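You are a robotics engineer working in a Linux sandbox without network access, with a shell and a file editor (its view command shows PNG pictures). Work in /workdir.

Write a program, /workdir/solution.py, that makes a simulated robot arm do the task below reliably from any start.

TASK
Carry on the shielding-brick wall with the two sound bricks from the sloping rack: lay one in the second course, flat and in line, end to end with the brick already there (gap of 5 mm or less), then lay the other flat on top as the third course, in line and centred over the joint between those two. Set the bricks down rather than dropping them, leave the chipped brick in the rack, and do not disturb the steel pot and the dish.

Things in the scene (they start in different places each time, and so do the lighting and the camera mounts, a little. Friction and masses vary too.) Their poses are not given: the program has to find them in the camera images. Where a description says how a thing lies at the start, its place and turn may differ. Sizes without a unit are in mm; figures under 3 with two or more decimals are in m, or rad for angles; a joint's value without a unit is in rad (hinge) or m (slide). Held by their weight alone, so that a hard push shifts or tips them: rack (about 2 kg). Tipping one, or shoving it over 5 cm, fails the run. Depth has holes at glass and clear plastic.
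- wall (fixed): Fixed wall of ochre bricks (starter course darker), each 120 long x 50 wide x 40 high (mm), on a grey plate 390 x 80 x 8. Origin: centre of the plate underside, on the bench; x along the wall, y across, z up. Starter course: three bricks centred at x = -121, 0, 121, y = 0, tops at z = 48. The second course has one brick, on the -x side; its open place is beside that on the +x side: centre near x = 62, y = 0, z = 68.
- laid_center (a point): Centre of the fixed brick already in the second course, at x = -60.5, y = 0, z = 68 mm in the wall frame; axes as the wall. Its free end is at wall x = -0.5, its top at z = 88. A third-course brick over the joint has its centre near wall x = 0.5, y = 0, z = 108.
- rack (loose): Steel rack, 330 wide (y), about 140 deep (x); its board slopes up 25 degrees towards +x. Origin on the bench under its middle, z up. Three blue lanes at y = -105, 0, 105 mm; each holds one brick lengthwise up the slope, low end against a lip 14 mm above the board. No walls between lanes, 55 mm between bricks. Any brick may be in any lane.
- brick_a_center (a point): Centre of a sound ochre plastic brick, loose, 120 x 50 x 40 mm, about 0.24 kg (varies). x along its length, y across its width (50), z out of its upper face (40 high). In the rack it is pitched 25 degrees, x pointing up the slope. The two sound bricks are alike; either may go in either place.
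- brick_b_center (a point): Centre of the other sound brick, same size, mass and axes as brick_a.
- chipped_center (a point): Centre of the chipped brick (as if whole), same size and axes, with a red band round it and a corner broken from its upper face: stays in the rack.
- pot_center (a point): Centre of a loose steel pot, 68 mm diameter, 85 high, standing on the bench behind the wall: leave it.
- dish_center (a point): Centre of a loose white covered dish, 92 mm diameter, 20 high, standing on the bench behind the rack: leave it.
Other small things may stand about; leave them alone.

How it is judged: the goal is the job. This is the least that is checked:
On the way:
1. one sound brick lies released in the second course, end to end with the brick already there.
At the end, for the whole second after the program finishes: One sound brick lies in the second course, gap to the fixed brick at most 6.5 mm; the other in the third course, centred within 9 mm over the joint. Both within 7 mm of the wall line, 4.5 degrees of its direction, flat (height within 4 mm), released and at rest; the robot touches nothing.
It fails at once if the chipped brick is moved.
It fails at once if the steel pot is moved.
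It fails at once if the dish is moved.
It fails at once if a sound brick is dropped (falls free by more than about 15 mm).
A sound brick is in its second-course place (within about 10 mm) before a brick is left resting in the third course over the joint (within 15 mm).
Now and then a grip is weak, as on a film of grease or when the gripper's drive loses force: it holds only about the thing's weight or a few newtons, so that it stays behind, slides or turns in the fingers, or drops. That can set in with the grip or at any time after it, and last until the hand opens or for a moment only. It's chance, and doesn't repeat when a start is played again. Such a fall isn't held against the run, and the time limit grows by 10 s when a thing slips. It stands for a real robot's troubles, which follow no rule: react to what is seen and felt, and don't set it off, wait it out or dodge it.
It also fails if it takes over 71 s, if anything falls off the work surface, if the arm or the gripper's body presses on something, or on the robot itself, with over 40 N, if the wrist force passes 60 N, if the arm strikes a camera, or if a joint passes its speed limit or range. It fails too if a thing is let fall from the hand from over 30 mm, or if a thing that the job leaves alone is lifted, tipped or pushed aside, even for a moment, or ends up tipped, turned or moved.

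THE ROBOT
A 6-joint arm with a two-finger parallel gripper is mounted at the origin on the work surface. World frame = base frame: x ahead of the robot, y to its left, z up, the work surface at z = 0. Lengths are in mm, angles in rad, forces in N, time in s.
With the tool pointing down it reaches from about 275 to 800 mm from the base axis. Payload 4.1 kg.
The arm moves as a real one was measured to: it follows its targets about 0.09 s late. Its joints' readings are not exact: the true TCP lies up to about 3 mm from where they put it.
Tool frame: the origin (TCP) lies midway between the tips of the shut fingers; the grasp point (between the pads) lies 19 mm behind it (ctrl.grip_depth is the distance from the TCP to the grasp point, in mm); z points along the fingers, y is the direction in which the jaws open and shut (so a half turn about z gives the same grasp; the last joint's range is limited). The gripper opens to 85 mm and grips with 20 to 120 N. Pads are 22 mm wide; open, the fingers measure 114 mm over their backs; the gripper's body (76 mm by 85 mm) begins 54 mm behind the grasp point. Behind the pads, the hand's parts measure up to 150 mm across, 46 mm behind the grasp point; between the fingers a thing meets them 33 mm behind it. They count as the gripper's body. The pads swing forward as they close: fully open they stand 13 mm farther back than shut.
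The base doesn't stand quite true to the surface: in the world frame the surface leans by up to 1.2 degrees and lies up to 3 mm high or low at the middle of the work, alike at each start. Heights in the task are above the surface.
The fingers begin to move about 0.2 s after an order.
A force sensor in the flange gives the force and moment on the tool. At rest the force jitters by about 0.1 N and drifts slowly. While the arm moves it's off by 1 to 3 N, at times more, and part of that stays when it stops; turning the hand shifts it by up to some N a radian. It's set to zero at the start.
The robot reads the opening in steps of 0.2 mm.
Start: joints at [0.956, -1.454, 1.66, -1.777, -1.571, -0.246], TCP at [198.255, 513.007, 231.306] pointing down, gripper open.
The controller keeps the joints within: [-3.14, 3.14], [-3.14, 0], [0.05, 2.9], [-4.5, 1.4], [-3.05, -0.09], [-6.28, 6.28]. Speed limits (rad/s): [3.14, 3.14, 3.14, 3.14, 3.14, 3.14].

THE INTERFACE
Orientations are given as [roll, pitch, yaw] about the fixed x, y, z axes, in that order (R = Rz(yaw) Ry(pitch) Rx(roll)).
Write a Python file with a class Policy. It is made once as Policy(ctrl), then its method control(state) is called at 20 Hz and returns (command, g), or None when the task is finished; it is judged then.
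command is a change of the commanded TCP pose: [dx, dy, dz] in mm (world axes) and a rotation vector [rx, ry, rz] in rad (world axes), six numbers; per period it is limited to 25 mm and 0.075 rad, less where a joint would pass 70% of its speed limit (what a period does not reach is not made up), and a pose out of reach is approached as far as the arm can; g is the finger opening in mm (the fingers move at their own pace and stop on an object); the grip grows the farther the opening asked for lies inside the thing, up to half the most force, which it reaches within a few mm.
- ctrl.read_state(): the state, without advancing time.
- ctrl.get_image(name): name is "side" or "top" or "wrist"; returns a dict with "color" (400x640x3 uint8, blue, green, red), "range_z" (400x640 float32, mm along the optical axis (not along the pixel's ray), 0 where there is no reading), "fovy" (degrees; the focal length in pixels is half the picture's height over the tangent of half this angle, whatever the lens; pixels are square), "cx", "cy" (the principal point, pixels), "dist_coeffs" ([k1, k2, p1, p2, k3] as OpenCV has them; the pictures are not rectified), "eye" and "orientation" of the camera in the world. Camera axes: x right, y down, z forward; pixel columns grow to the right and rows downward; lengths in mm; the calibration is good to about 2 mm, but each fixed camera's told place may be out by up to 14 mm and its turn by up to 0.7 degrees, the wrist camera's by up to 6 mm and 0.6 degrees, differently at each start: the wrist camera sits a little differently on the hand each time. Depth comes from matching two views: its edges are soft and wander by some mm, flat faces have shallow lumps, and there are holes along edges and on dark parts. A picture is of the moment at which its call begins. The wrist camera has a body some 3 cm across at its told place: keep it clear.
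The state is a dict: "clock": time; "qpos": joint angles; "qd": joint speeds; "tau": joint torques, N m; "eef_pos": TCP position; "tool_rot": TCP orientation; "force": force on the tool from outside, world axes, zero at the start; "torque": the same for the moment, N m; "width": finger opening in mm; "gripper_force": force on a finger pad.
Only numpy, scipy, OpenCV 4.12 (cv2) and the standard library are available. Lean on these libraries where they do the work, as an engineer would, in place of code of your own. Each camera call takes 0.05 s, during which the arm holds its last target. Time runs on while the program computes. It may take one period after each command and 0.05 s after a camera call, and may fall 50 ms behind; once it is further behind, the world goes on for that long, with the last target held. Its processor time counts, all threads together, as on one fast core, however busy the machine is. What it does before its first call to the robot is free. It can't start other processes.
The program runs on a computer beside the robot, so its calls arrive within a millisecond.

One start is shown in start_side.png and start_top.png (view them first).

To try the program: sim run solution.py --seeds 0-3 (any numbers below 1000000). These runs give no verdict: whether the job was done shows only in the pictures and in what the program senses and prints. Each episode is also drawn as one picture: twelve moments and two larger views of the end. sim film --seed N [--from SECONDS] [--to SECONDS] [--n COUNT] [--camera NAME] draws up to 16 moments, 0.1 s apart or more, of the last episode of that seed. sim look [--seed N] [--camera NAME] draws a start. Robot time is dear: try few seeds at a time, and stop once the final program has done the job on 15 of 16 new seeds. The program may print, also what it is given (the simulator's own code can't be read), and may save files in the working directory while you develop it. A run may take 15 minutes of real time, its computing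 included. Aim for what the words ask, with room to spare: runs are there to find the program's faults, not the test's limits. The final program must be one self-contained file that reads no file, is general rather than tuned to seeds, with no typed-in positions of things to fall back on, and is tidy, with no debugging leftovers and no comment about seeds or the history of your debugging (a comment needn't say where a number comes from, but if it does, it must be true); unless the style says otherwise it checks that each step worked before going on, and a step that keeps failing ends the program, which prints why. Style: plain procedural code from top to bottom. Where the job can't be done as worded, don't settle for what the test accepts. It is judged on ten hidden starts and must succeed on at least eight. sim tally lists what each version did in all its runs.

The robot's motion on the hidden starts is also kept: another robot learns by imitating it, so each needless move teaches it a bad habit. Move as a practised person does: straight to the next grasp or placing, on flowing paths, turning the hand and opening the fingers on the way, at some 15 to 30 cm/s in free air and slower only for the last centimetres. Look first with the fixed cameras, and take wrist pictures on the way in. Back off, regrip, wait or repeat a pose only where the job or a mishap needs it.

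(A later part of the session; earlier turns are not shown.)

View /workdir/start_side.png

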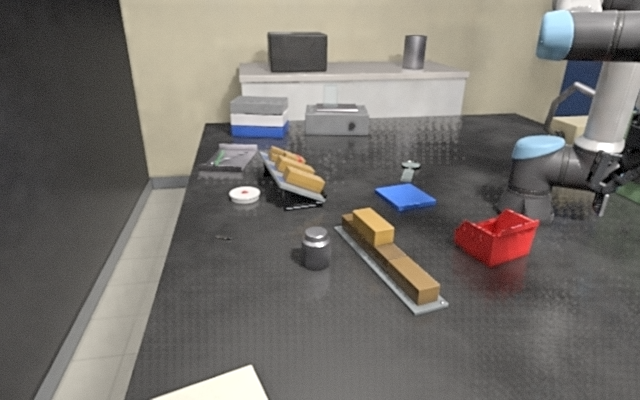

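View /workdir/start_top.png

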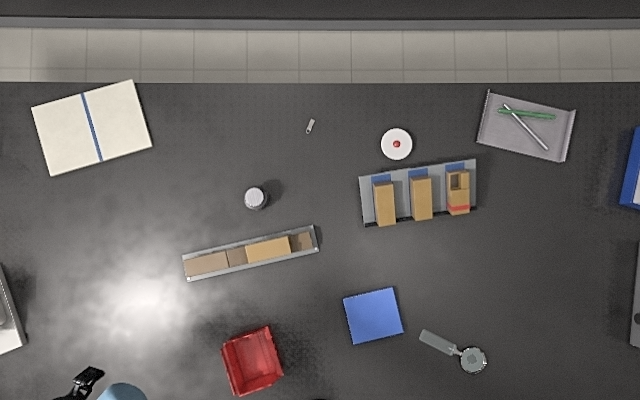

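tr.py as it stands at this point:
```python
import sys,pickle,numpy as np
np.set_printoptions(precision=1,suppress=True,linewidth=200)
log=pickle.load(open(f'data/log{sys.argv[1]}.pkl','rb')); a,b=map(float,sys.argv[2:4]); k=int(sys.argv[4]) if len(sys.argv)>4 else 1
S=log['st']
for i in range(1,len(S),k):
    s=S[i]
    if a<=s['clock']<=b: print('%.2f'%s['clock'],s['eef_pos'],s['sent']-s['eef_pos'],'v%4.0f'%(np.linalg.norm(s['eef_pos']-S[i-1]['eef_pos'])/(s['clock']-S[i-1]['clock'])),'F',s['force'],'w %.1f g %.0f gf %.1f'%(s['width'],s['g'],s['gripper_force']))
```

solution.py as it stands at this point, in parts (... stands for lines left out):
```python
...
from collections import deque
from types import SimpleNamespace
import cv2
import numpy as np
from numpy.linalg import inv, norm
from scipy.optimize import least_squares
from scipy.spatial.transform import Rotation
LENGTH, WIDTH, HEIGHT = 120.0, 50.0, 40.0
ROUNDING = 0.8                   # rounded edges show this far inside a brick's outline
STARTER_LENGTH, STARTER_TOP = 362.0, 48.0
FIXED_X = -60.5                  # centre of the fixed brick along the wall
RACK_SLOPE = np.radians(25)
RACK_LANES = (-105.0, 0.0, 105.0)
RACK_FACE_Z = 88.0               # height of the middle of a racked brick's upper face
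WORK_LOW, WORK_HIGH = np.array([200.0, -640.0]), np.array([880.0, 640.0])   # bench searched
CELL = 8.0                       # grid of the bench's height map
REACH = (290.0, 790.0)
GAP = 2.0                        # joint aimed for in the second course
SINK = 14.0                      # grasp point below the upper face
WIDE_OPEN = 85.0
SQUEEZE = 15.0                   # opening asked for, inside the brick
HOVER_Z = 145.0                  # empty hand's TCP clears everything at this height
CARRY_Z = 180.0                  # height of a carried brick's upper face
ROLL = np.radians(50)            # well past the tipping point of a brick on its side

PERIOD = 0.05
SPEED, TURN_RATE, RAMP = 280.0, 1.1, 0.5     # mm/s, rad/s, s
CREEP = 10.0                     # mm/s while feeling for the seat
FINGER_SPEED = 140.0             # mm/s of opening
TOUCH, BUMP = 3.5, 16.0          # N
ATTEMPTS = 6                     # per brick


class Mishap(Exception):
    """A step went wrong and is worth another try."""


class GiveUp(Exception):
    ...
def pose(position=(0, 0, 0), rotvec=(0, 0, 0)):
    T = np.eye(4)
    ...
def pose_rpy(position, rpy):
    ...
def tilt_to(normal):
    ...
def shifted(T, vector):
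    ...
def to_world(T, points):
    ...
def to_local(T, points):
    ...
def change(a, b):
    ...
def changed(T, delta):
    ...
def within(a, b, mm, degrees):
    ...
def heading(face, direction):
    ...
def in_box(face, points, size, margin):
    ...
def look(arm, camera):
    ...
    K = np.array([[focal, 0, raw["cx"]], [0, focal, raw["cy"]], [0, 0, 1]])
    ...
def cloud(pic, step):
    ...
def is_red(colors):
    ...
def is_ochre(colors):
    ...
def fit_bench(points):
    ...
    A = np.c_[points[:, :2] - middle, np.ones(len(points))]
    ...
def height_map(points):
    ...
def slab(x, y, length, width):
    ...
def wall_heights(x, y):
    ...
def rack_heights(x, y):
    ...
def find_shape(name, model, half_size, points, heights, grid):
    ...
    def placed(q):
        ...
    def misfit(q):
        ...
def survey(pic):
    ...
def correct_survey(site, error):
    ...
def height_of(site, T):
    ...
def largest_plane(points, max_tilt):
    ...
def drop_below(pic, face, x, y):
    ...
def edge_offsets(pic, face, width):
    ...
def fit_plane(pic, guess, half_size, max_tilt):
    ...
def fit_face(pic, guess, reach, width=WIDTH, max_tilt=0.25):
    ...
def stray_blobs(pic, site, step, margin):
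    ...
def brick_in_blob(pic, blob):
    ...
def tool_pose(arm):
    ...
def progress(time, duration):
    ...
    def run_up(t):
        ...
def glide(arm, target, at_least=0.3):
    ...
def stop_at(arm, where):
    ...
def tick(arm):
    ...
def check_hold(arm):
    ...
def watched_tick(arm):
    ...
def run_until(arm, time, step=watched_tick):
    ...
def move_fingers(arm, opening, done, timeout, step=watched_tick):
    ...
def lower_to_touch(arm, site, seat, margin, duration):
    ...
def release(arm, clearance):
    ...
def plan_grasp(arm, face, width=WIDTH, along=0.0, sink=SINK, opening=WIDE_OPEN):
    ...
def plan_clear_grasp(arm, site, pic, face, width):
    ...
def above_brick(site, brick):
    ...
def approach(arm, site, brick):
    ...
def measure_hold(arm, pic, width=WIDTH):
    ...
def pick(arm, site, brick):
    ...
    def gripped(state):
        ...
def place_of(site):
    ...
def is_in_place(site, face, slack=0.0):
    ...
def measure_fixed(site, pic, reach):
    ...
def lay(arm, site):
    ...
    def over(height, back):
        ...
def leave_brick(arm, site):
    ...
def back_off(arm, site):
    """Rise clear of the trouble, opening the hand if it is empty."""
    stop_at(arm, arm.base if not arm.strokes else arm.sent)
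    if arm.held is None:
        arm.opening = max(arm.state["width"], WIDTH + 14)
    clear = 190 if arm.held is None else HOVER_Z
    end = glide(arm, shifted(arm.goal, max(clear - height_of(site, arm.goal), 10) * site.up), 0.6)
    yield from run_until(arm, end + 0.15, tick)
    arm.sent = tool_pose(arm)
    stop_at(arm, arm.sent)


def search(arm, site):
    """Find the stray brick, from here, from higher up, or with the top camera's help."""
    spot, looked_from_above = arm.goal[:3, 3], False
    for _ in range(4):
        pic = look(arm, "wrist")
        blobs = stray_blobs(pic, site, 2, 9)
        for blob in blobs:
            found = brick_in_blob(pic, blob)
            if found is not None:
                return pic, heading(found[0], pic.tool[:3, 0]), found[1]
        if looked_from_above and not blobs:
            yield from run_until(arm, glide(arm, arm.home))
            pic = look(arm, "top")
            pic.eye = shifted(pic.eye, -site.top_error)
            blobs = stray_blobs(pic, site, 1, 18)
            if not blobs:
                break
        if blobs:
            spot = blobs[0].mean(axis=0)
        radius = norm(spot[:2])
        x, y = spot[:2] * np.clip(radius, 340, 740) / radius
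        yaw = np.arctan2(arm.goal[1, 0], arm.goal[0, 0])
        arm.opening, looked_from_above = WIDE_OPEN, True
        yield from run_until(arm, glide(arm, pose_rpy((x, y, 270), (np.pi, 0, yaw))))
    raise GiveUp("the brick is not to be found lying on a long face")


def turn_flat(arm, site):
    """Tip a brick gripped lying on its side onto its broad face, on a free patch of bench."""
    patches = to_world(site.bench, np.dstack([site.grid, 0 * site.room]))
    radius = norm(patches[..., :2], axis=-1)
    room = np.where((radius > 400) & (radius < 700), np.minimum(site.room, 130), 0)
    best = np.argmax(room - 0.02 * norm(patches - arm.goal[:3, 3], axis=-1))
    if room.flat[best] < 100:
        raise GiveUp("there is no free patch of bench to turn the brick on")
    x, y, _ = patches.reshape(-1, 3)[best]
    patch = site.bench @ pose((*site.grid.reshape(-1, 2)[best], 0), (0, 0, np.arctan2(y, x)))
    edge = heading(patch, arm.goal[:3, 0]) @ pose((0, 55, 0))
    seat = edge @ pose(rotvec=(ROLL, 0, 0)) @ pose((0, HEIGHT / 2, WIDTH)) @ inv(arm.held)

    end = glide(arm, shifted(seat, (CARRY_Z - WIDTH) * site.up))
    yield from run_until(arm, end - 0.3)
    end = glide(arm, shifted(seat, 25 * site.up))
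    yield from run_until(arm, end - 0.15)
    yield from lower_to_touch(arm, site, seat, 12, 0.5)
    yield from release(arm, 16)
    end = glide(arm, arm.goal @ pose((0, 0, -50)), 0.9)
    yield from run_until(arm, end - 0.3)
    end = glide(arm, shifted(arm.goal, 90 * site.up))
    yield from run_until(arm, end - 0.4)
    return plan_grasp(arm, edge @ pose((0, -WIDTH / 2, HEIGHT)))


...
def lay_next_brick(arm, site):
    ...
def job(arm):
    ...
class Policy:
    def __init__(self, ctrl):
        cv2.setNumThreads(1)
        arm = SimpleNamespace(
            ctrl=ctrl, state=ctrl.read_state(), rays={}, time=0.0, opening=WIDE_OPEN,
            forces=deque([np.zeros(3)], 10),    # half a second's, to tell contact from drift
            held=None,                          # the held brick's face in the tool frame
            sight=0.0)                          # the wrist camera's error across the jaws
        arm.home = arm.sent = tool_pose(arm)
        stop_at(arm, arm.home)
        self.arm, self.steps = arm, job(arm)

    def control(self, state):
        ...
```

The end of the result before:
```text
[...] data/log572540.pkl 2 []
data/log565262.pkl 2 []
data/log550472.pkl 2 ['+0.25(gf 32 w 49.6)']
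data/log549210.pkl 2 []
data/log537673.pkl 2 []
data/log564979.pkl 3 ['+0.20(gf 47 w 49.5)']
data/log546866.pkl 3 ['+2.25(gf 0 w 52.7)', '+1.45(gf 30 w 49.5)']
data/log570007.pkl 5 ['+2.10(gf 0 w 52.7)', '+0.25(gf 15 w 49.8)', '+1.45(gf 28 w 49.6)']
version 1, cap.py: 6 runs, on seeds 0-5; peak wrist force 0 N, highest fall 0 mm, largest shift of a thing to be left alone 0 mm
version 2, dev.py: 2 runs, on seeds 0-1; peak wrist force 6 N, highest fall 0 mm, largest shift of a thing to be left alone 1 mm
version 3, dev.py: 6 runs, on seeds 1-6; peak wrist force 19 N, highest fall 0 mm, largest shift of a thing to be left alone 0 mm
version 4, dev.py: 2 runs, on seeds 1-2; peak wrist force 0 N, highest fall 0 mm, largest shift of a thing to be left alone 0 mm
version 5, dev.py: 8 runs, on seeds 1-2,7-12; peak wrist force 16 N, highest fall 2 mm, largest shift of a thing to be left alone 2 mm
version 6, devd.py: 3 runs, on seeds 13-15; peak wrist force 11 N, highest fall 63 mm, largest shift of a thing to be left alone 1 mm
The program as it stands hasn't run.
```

```bash
cd /workdir; python3 - <<'E'
s=open('solution.py').read()
def rep(a,b):
    global s
    assert s.count(a)==1,a
    s=s.replace(a,b)
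rep('''    stop_at(arm, arm.base if not arm.strokes else arm.sent)
    if arm.held is None:
        arm.opening = max(arm.state["width"], WIDTH + 14)
    clear = 190 if arm.held is None else HOVER_Z
''','''    if arm.strokes:
        stop_at(arm, arm.sent)
    if arm.held is None:
        if arm.state["gripper_force"] > 5:
            yield from release(arm, 14)
        arm.opening = max(arm.opening, WIDTH + 14)
    clear = LOOKOUT_Z[0] if arm.held is None else HOVER_Z
''')
rep('''    arm.sent = tool_pose(arm)
    stop_at(arm, arm.sent)
''','''    arm.sent = tool_pose(arm)       # at rest, the commanded pose is the true one
    stop_at(arm, arm.sent)
''')
rep("(x, y, 270)","(x, y, LOOKOUT_Z[1])")
rep("ROLL = np","LOOKOUT_Z = (190.0, 270.0)       # heights from which to look for a stray brick\nROLL = np")
rep("ATTEMPTS = 6 ","ATTEMPTS = 8 ")
rep('''                return pic, heading(found[0], pic.tool[:3, 0]), found[1]
''','''                # Turn the hand the shorter way, but keep the camera over a sloping brick's high end.
                return pic, heading(found[0], pic.tool[:3, 0] + 4 * site.up), found[1]
''')
rep("seat, 12, 0.5)","seat, 9, 0.55)")
open('solution.py','w').write(s)
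E
cat > drop.py <<'E'

_M = dict(t=None, n=0, prev=False, blind=0)
def meddle(arm, r):
    if r is None: return r
    key = int(abs(_LOG['pics'][0][1]['eye'][0]) * 1000)
    held = arm.held is not None
    if held and not _M['prev']:
        _M['n'] += 1
        if _M['n'] == 1 + key % 2:
            _M['t'] = arm.time + 0.45 + (key // 2 % 8) * 0.2; print('   forced drop, grip', _M['n'], 'after', _M['t'] - arm.time)
            _M['blind'] = 2 * (key % 3 == 0)
    _M['prev'] = held
    if _M['t'] is not None and _M['t'] <= arm.time < _M['t'] + 0.1:
        return r[0], 53
    return r
_sb = stray_blobs
def stray_blobs(pic, site, step, margin):
    b = _sb(pic, site, step, margin); print('   blobs', [(len(x), x.mean(0)) for x in b])
    if _M['blind'] and step == 2: _M['blind'] -= 1; print('   (blinded)'); return []
    return b
_pg = plan_clear_grasp
def plan_clear_grasp(*a):
    b = _pg(*a); print('   grasp', b.width, b.tool[:3, 3], b.opening, 'tilt %.0f' % np.degrees(np.arccos(b.face[2, 2])), b.face[:3, 3]); return b
E
cat solution.py hook.py drop.py > devd.py; sim run devd.py --seeds 16-21 | grep -v 'place . 0.0'
```

```text
seed 16: ran (16.22 s, 0.33 s of it while the program computed)
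  peaks (forces smoothed over 0.04 s; joint_speed as a share of its limit): {'wrist_N': 6.2, 'joint_speed': 0.31}
  printed:
       place 0 0.7 [-0.3 -1.1  0.8  0.1  0.3  0.3] True
    the second course is laid
       forced drop, grip 2 after 1.8499999999999996
    at 14.1 s: the brick slipped out of the fingers
       blobs [(3450, array([660.7, -60.3,  44.5]))]
    stopped: there is no room for the fingers round the stray brick
    log 538655 clock 14.875 weak ticks 4
seed 17: ran (34.5 s, 0.3 s of it while the program computed)
  peaks (forces smoothed over 0.04 s; joint_speed as a share of its limit): {'wrist_N': 13.14, 'joint_speed': 0.49}
  printed:
       place 0 0.7 [-0.2 -1.   0.3 -0.1  0.3  0.4] True
    the second course is laid
       forced drop, grip 2 after 1.6499999999999986
    at 16.4 s: the brick slipped out of the fingers
       blobs [(1840, array([546.1, -46.5,  47.5]))]
       blobs [(1908, array([569.2, -75.1,  52. ]))]
       grasp 40.0 [  0.   -0.9 -19.7] 70.0 tilt 1 [568.1 -74.   54.6]
    at 20.7 s: the hand met something
       place 1 0.7 [-0.1 -0.7  0.1  0.   0.3 -0.2] True
    the third course is laid
    log 568349 clock 33.2 weak ticks 4
seed 18: ran (22.25 s, 0.3 s of it while the program computed)
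  peaks (forces smoothed over 0.04 s; joint_speed as a share of its limit): {'wrist_N': 10.32, 'joint_speed': 0.27}
  printed:
       forced drop, grip 1 after 1.4500000000000002
    at 5.7 s: the brick slipped out of the fingers
       blobs [(3439, array([602.2, -62.9,  48. ]))]
       grasp 50.0 [  0.    0.8 -32.7] 80.0 tilt 11 [603.8 -59.2  51.3]
       place 0 0.7 [ 0.2 -0.5  0.5  0.   0.1  0.4] True
    the second course is laid
       place 1 0.7 [ 0.1 -0.7  0.4 -0.1  0.   0.6] True
    the third course is laid
    log 557674 clock 20.95 weak ticks 4
seed 19: ran (21.37 s, 0.32 s of it while the program computed)
  peaks (forces smoothed over 0.04 s; joint_speed as a share of its limit): {'wrist_N': 10.57, 'joint_speed': 0.3}
  printed:
       forced drop, grip 1 after 0.4500000000000002
    at 4.1 s: the brick slipped out of the fingers
       blobs [(3446, array([471. , 249.3,  92.7]))]
       grasp 50.0 [  0.   -3.1 -32.7] 80.0 tilt 25 [455.8 249.5  88.7]
       place 0 0.7 [ 1.  -0.8  0.3  0.2  0.  -0.1] True
    the second course is laid
       place 1 0.7 [ 0.8 -0.6  0.   0.3 -0.1 -0.1] True
    the third course is laid
    log 571984 clock 20.0667 weak ticks 4
seed 20: stopped at 31.62 s: the force at the wrist passed 60 N (31.62 s, 0.28 s of it while the program computed)
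  peaks (forces smoothed over 0.04 s; joint_speed as a share of its limit): {'wrist_N': 60.29, 'joint_speed': 0.4}
  printed:
       forced drop, grip 1 after 1.6500000000000004
    at 5.4 s: the brick slipped out of the fingers
       blobs [(3154, array([524.2, -38.6,  48.4]))]
       (blinded)
       blobs [(1987, array([523.9, -36.6,  47.7]))]
       (blinded)
       blobs [(723, array([520.4, -34.5,  49. ]))]
       blobs [(1774, array([522.8, -29.4,  50.6]))]
       grasp 40.0 [  0.    0.5 -19.7] 70.0 tilt 2 [521.5 -31.6  53.3]
       place 0 0.7 [-0.4  0.1  0.3  0.1  0.2 -0.2] True
    the second course is laid
    at 31.5 s: the hand met something
seed 21: ran (26.72 s, 0.27 s of it while the program computed)
  peaks (forces smoothed over 0.04 s; joint_speed as a share of its limit): {'wrist_N': 12.4, 'joint_speed': 0.5}
  printed:
    at 5.1 s: the brick slipped out of the fingers
       blobs [(4439, array([ 648. , -194.3,   99.2]))]
       grasp 50.0 [  0.   -0.  -32.7] 80.0 tilt 25 [ 640.1 -193.    98.5]
       forced drop, grip 2 after 0.8500000000000005
    at 9.0 s: the brick slipped out of the fingers
       blobs [(2493, array([593.6,  41.6,  41.6]))]
       grasp 50.0 [  0.    0.3 -32.7] 80.0 tilt 1 [602.3  50.1  42.6]
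       place 0 0.7 [ 0.1 -1.1  0.5 -0.   0.4 -0.3] True
    the second course is laid
       place 1 0.7 [ 0.1 -1.1  0.3 -0.1  0.3 -0.2] True
    the third course is laid
    log 566581 clock 25.4167 weak ticks 9
seed 16 drawn, picture: /workdir/pics/film_33_16.png
seed 17 drawn, picture: /workdir/pics/film_33_17.png
seed 18 drawn, picture: /workdir/pics/film_33_18.png
seed 19 drawn, picture: /workdir/pics/film_33_19.png
seed 20 drawn, picture: /workdir/pics/film_33_20.png
seed 21 drawn, picture: /workdir/pics/film_33_21.png
6 run
```

```bash
cd /workdir; sim film --seed 20 --from 28.6 --to 31.6 --n 16 --camera wrist; python3 tr.py 568349 19.8 21.2
```

View /workdir/pics/film_33_20.png

View /workdir/pics/film_33_16.png

```text
picture: /workdir/pics/part_2_20.png
19.80 [570.2 -73.6  91.2] [ -0.3  -0.3 -17.9] v 227 F [ 2.3 -1.4  0.1] w 70.0 g 70 gf 0.0
19.85 [570.1 -73.8  79.8] [ -0.2  -0.3 -16.9] v 228 F [ 2.7 -2.3 -0.8] w 70.0 g 70 gf 0.0
19.90 [569.9 -74.   68.9] [ -0.1  -0.3 -15.1] v 217 F [ 1.8 -1.1 -0.4] w 70.0 g 70 gf 0.0
19.95 [569.7 -74.2  59.2] [ -0.   -0.3 -12.6] v 195 F [ 1.5 -1.7 -1.5] w 70.0 g 70 gf 0.0
20.00 [569.6 -74.3  50.9] [ 0.1 -0.3 -9.7] v 165 F [ 0.4 -1.6 -1. ] w 70.0 g 25 gf 0.0
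20.05 [569.5 -74.5  44.5] [ 0.2 -0.2 -6.8] v 129 F [ 1.3 -1.7 -0.3] w 70.0 g 25 gf 0.0
20.10 [569.4 -74.6  39.9] [ 0.2 -0.2 -4.1] v  92 F [ 1.2 -1.6 -0.6] w 70.0 g 25 gf 0.0
20.15 [569.4 -74.6  37.1] [ 0.2 -0.1 -2. ] v  56 F [ 2.  -1.5 -0.3] w 70.0 g 25 gf 0.0
20.20 [569.4 -74.7  35.5] [ 0.2 -0.1 -0.6] v  31 F [ 1.9 -1.7  0.1] w 64.3 g 25 gf 0.0
20.25 [569.4 -74.7  34.9] [ 0.2 -0.   0. ] v  12 F [ 2.1 -1.6  0.2] w 57.0 g 25 gf 0.0
20.30 [569.5 -74.7  34.8] [ 0.1 -0.   0.1] v   3 F [ 1.8 -1.6  0.4] w 49.5 g 25 gf 0.0
20.35 [569.7 -74.7  34.9] [-0.  -0.1  0.1] v   3 F [ 0.9 -1.3  1.3] w 42.0 g 25 gf 0.3
20.40 [569.9 -74.6  35.3] [-0.3 -0.2 -0.4] v  10 F [1.5 2.  5.8] w 38.6 g 25 gf 64.5
20.45 [569.9 -74.5  35.3] [-0.3 -0.2 -0.2] v   1 F [2.5 1.1 4.5] w 38.6 g 25 gf 64.3
20.50 [569.9 -74.5  35.3] [-0.2 -0.2  0.6] v   1 F [3.1 0.6 1. ] w 38.6 g 25 gf 63.9
20.55 [569.6 -74.4  35.6] [ 0.1 -0.2  2.5] v   8 F [ 1.9 -0.2 -3.6] w 38.6 g 25 gf 63.4
20.60 [569.3 -74.4  36.8] [ 0.4 -0.2  5.3] v  25 F [ 1.8 -0.6 -3.7] w 38.6 g 25 gf 63.3
20.65 [569.2 -74.3  39.7] [ 0.6 -0.2  8.4] v  59 F [ 1.9 -0.2 -4.3] w 38.6 g 25 gf 63.3
20.70 [569.2 -74.2  44.5] [ 0.7 -0.2 11.9] v  96 F [  4.6   2.2 -15.8] w 38.6 g 25 gf 61.9
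20.75 [569.  -73.6  49.6] [ 0.1 -0.5 -4.9] v 101 F [ 2.9  2.  -4.8] w 38.6 g 25 gf 63.0
20.80 [569.7 -74.   48.6] [-0.5 -0.2 -3. ] v  24 F [ 3.4 -2.7 -3. ] w 38.6 g 25 gf 63.7
20.85 [569.  -74.   46.2] [ 0.2 -0.1  1.7] v  50 F [ 0.9 -1.5 -4.1] w 38.6 g 25 gf 63.8
20.90 [568.7 -74.   46.7] [ 0.6 -0.1  5.5] v  12 F [ 1.6 -1.8 -3.7] w 38.6 g 25 gf 63.8
20.95 [568.7 -73.9  49.8] [ 0.6 -0.   9. ] v  60 F [ 3.  -1.4 -5.9] w 38.6 g 25 gf 63.6
21.00 [568.7 -73.7  54.9] [ 0.7 -0.2 12.5] v 103 F [ 1.8  1.2 -4.9] w 38.6 g 25 gf 63.7
21.05 [568.8 -73.4  62.1] [ 0.8 -0.3 15.6] v 145 F [ 2.6  1.7 -4.5] w 38.6 g 25 gf 63.6
21.10 [568.9 -73.2  71.3] [ 0.7 -0.3 17.8] v 184 F [ 1.9  1.2 -4.9] w 38.6 g 25 gf 63.6
21.15 [569.2 -73.1  82. ] [ 0.7 -0.3 19. ] v 214 F [ 2.7  0.1 -3.8] w 38.6 g 25 gf 63.6
21.20 [569.4 -72.9  93.5] [ 0.5 -0.2 19. ] v 230 F [ 1.2  1.4 -3.3] w 38.6 g 25 gf 63.7
```

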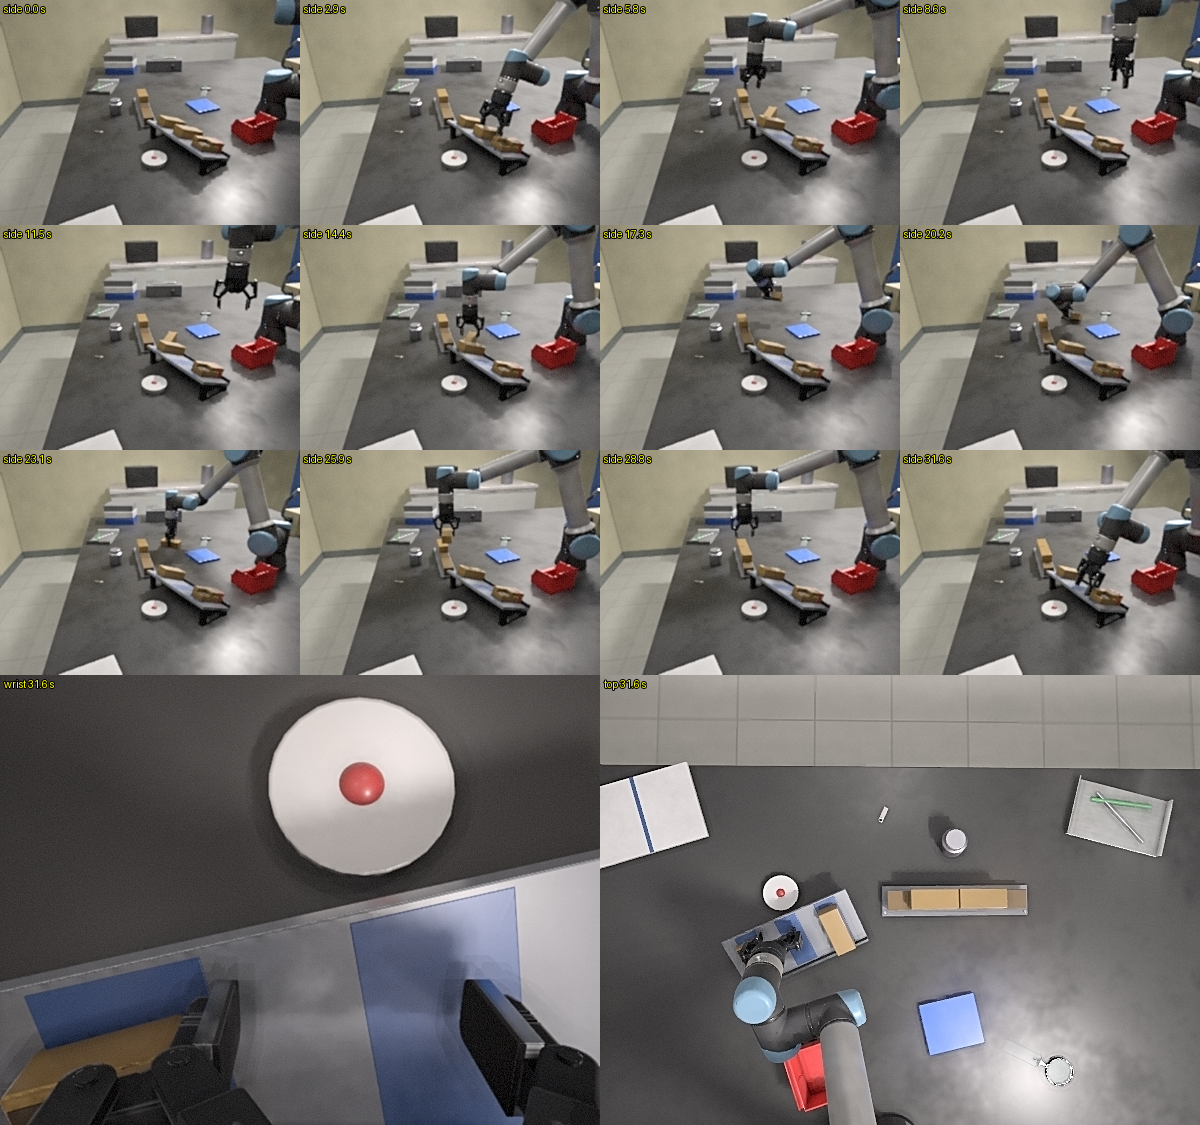

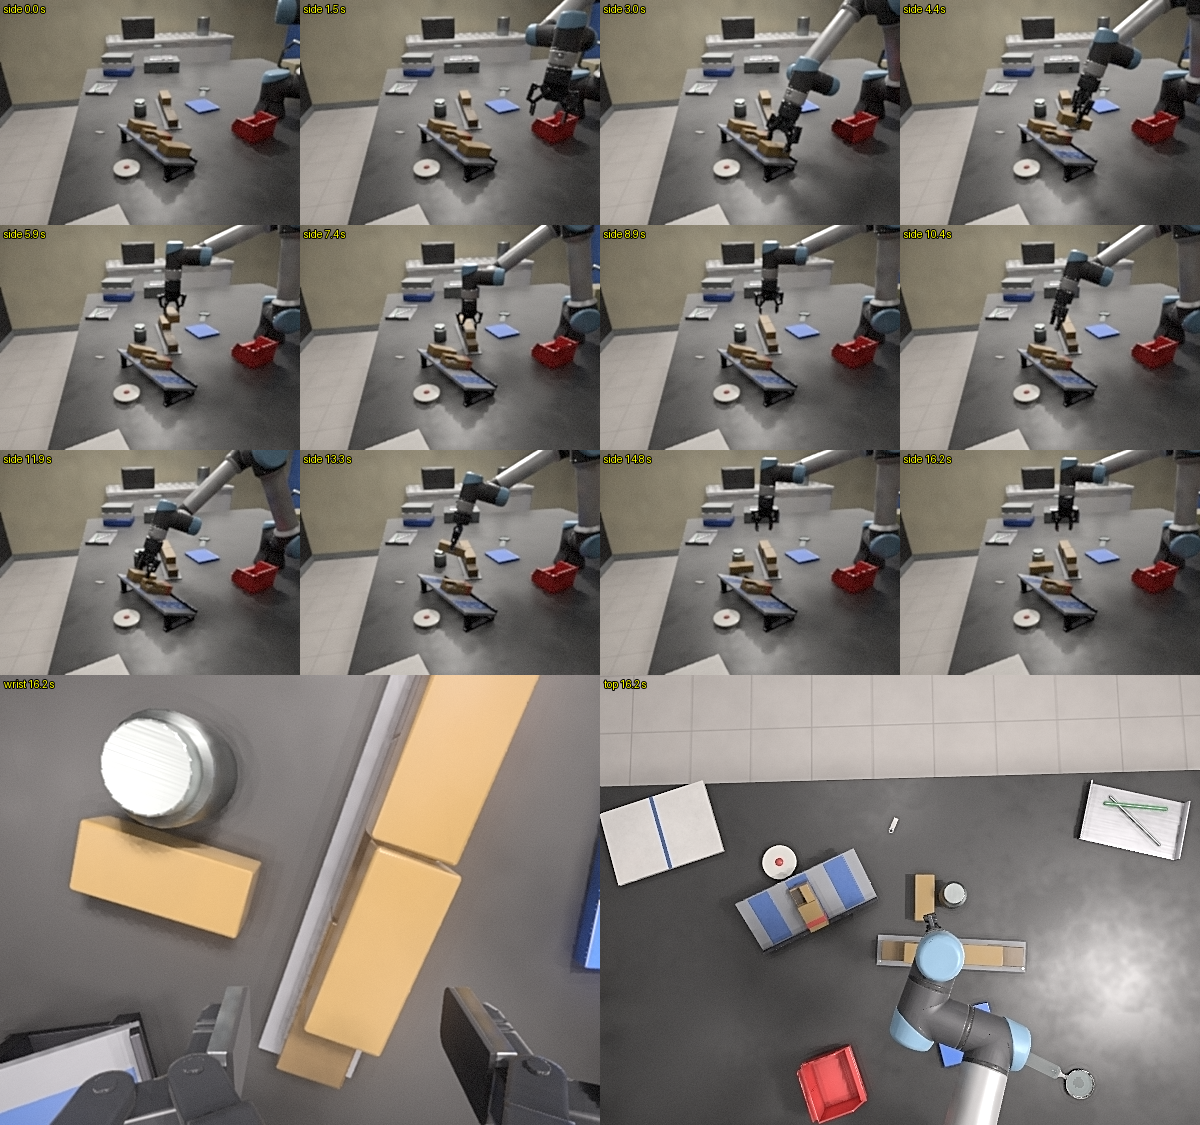

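View /workdir/pics/part_2_20.png

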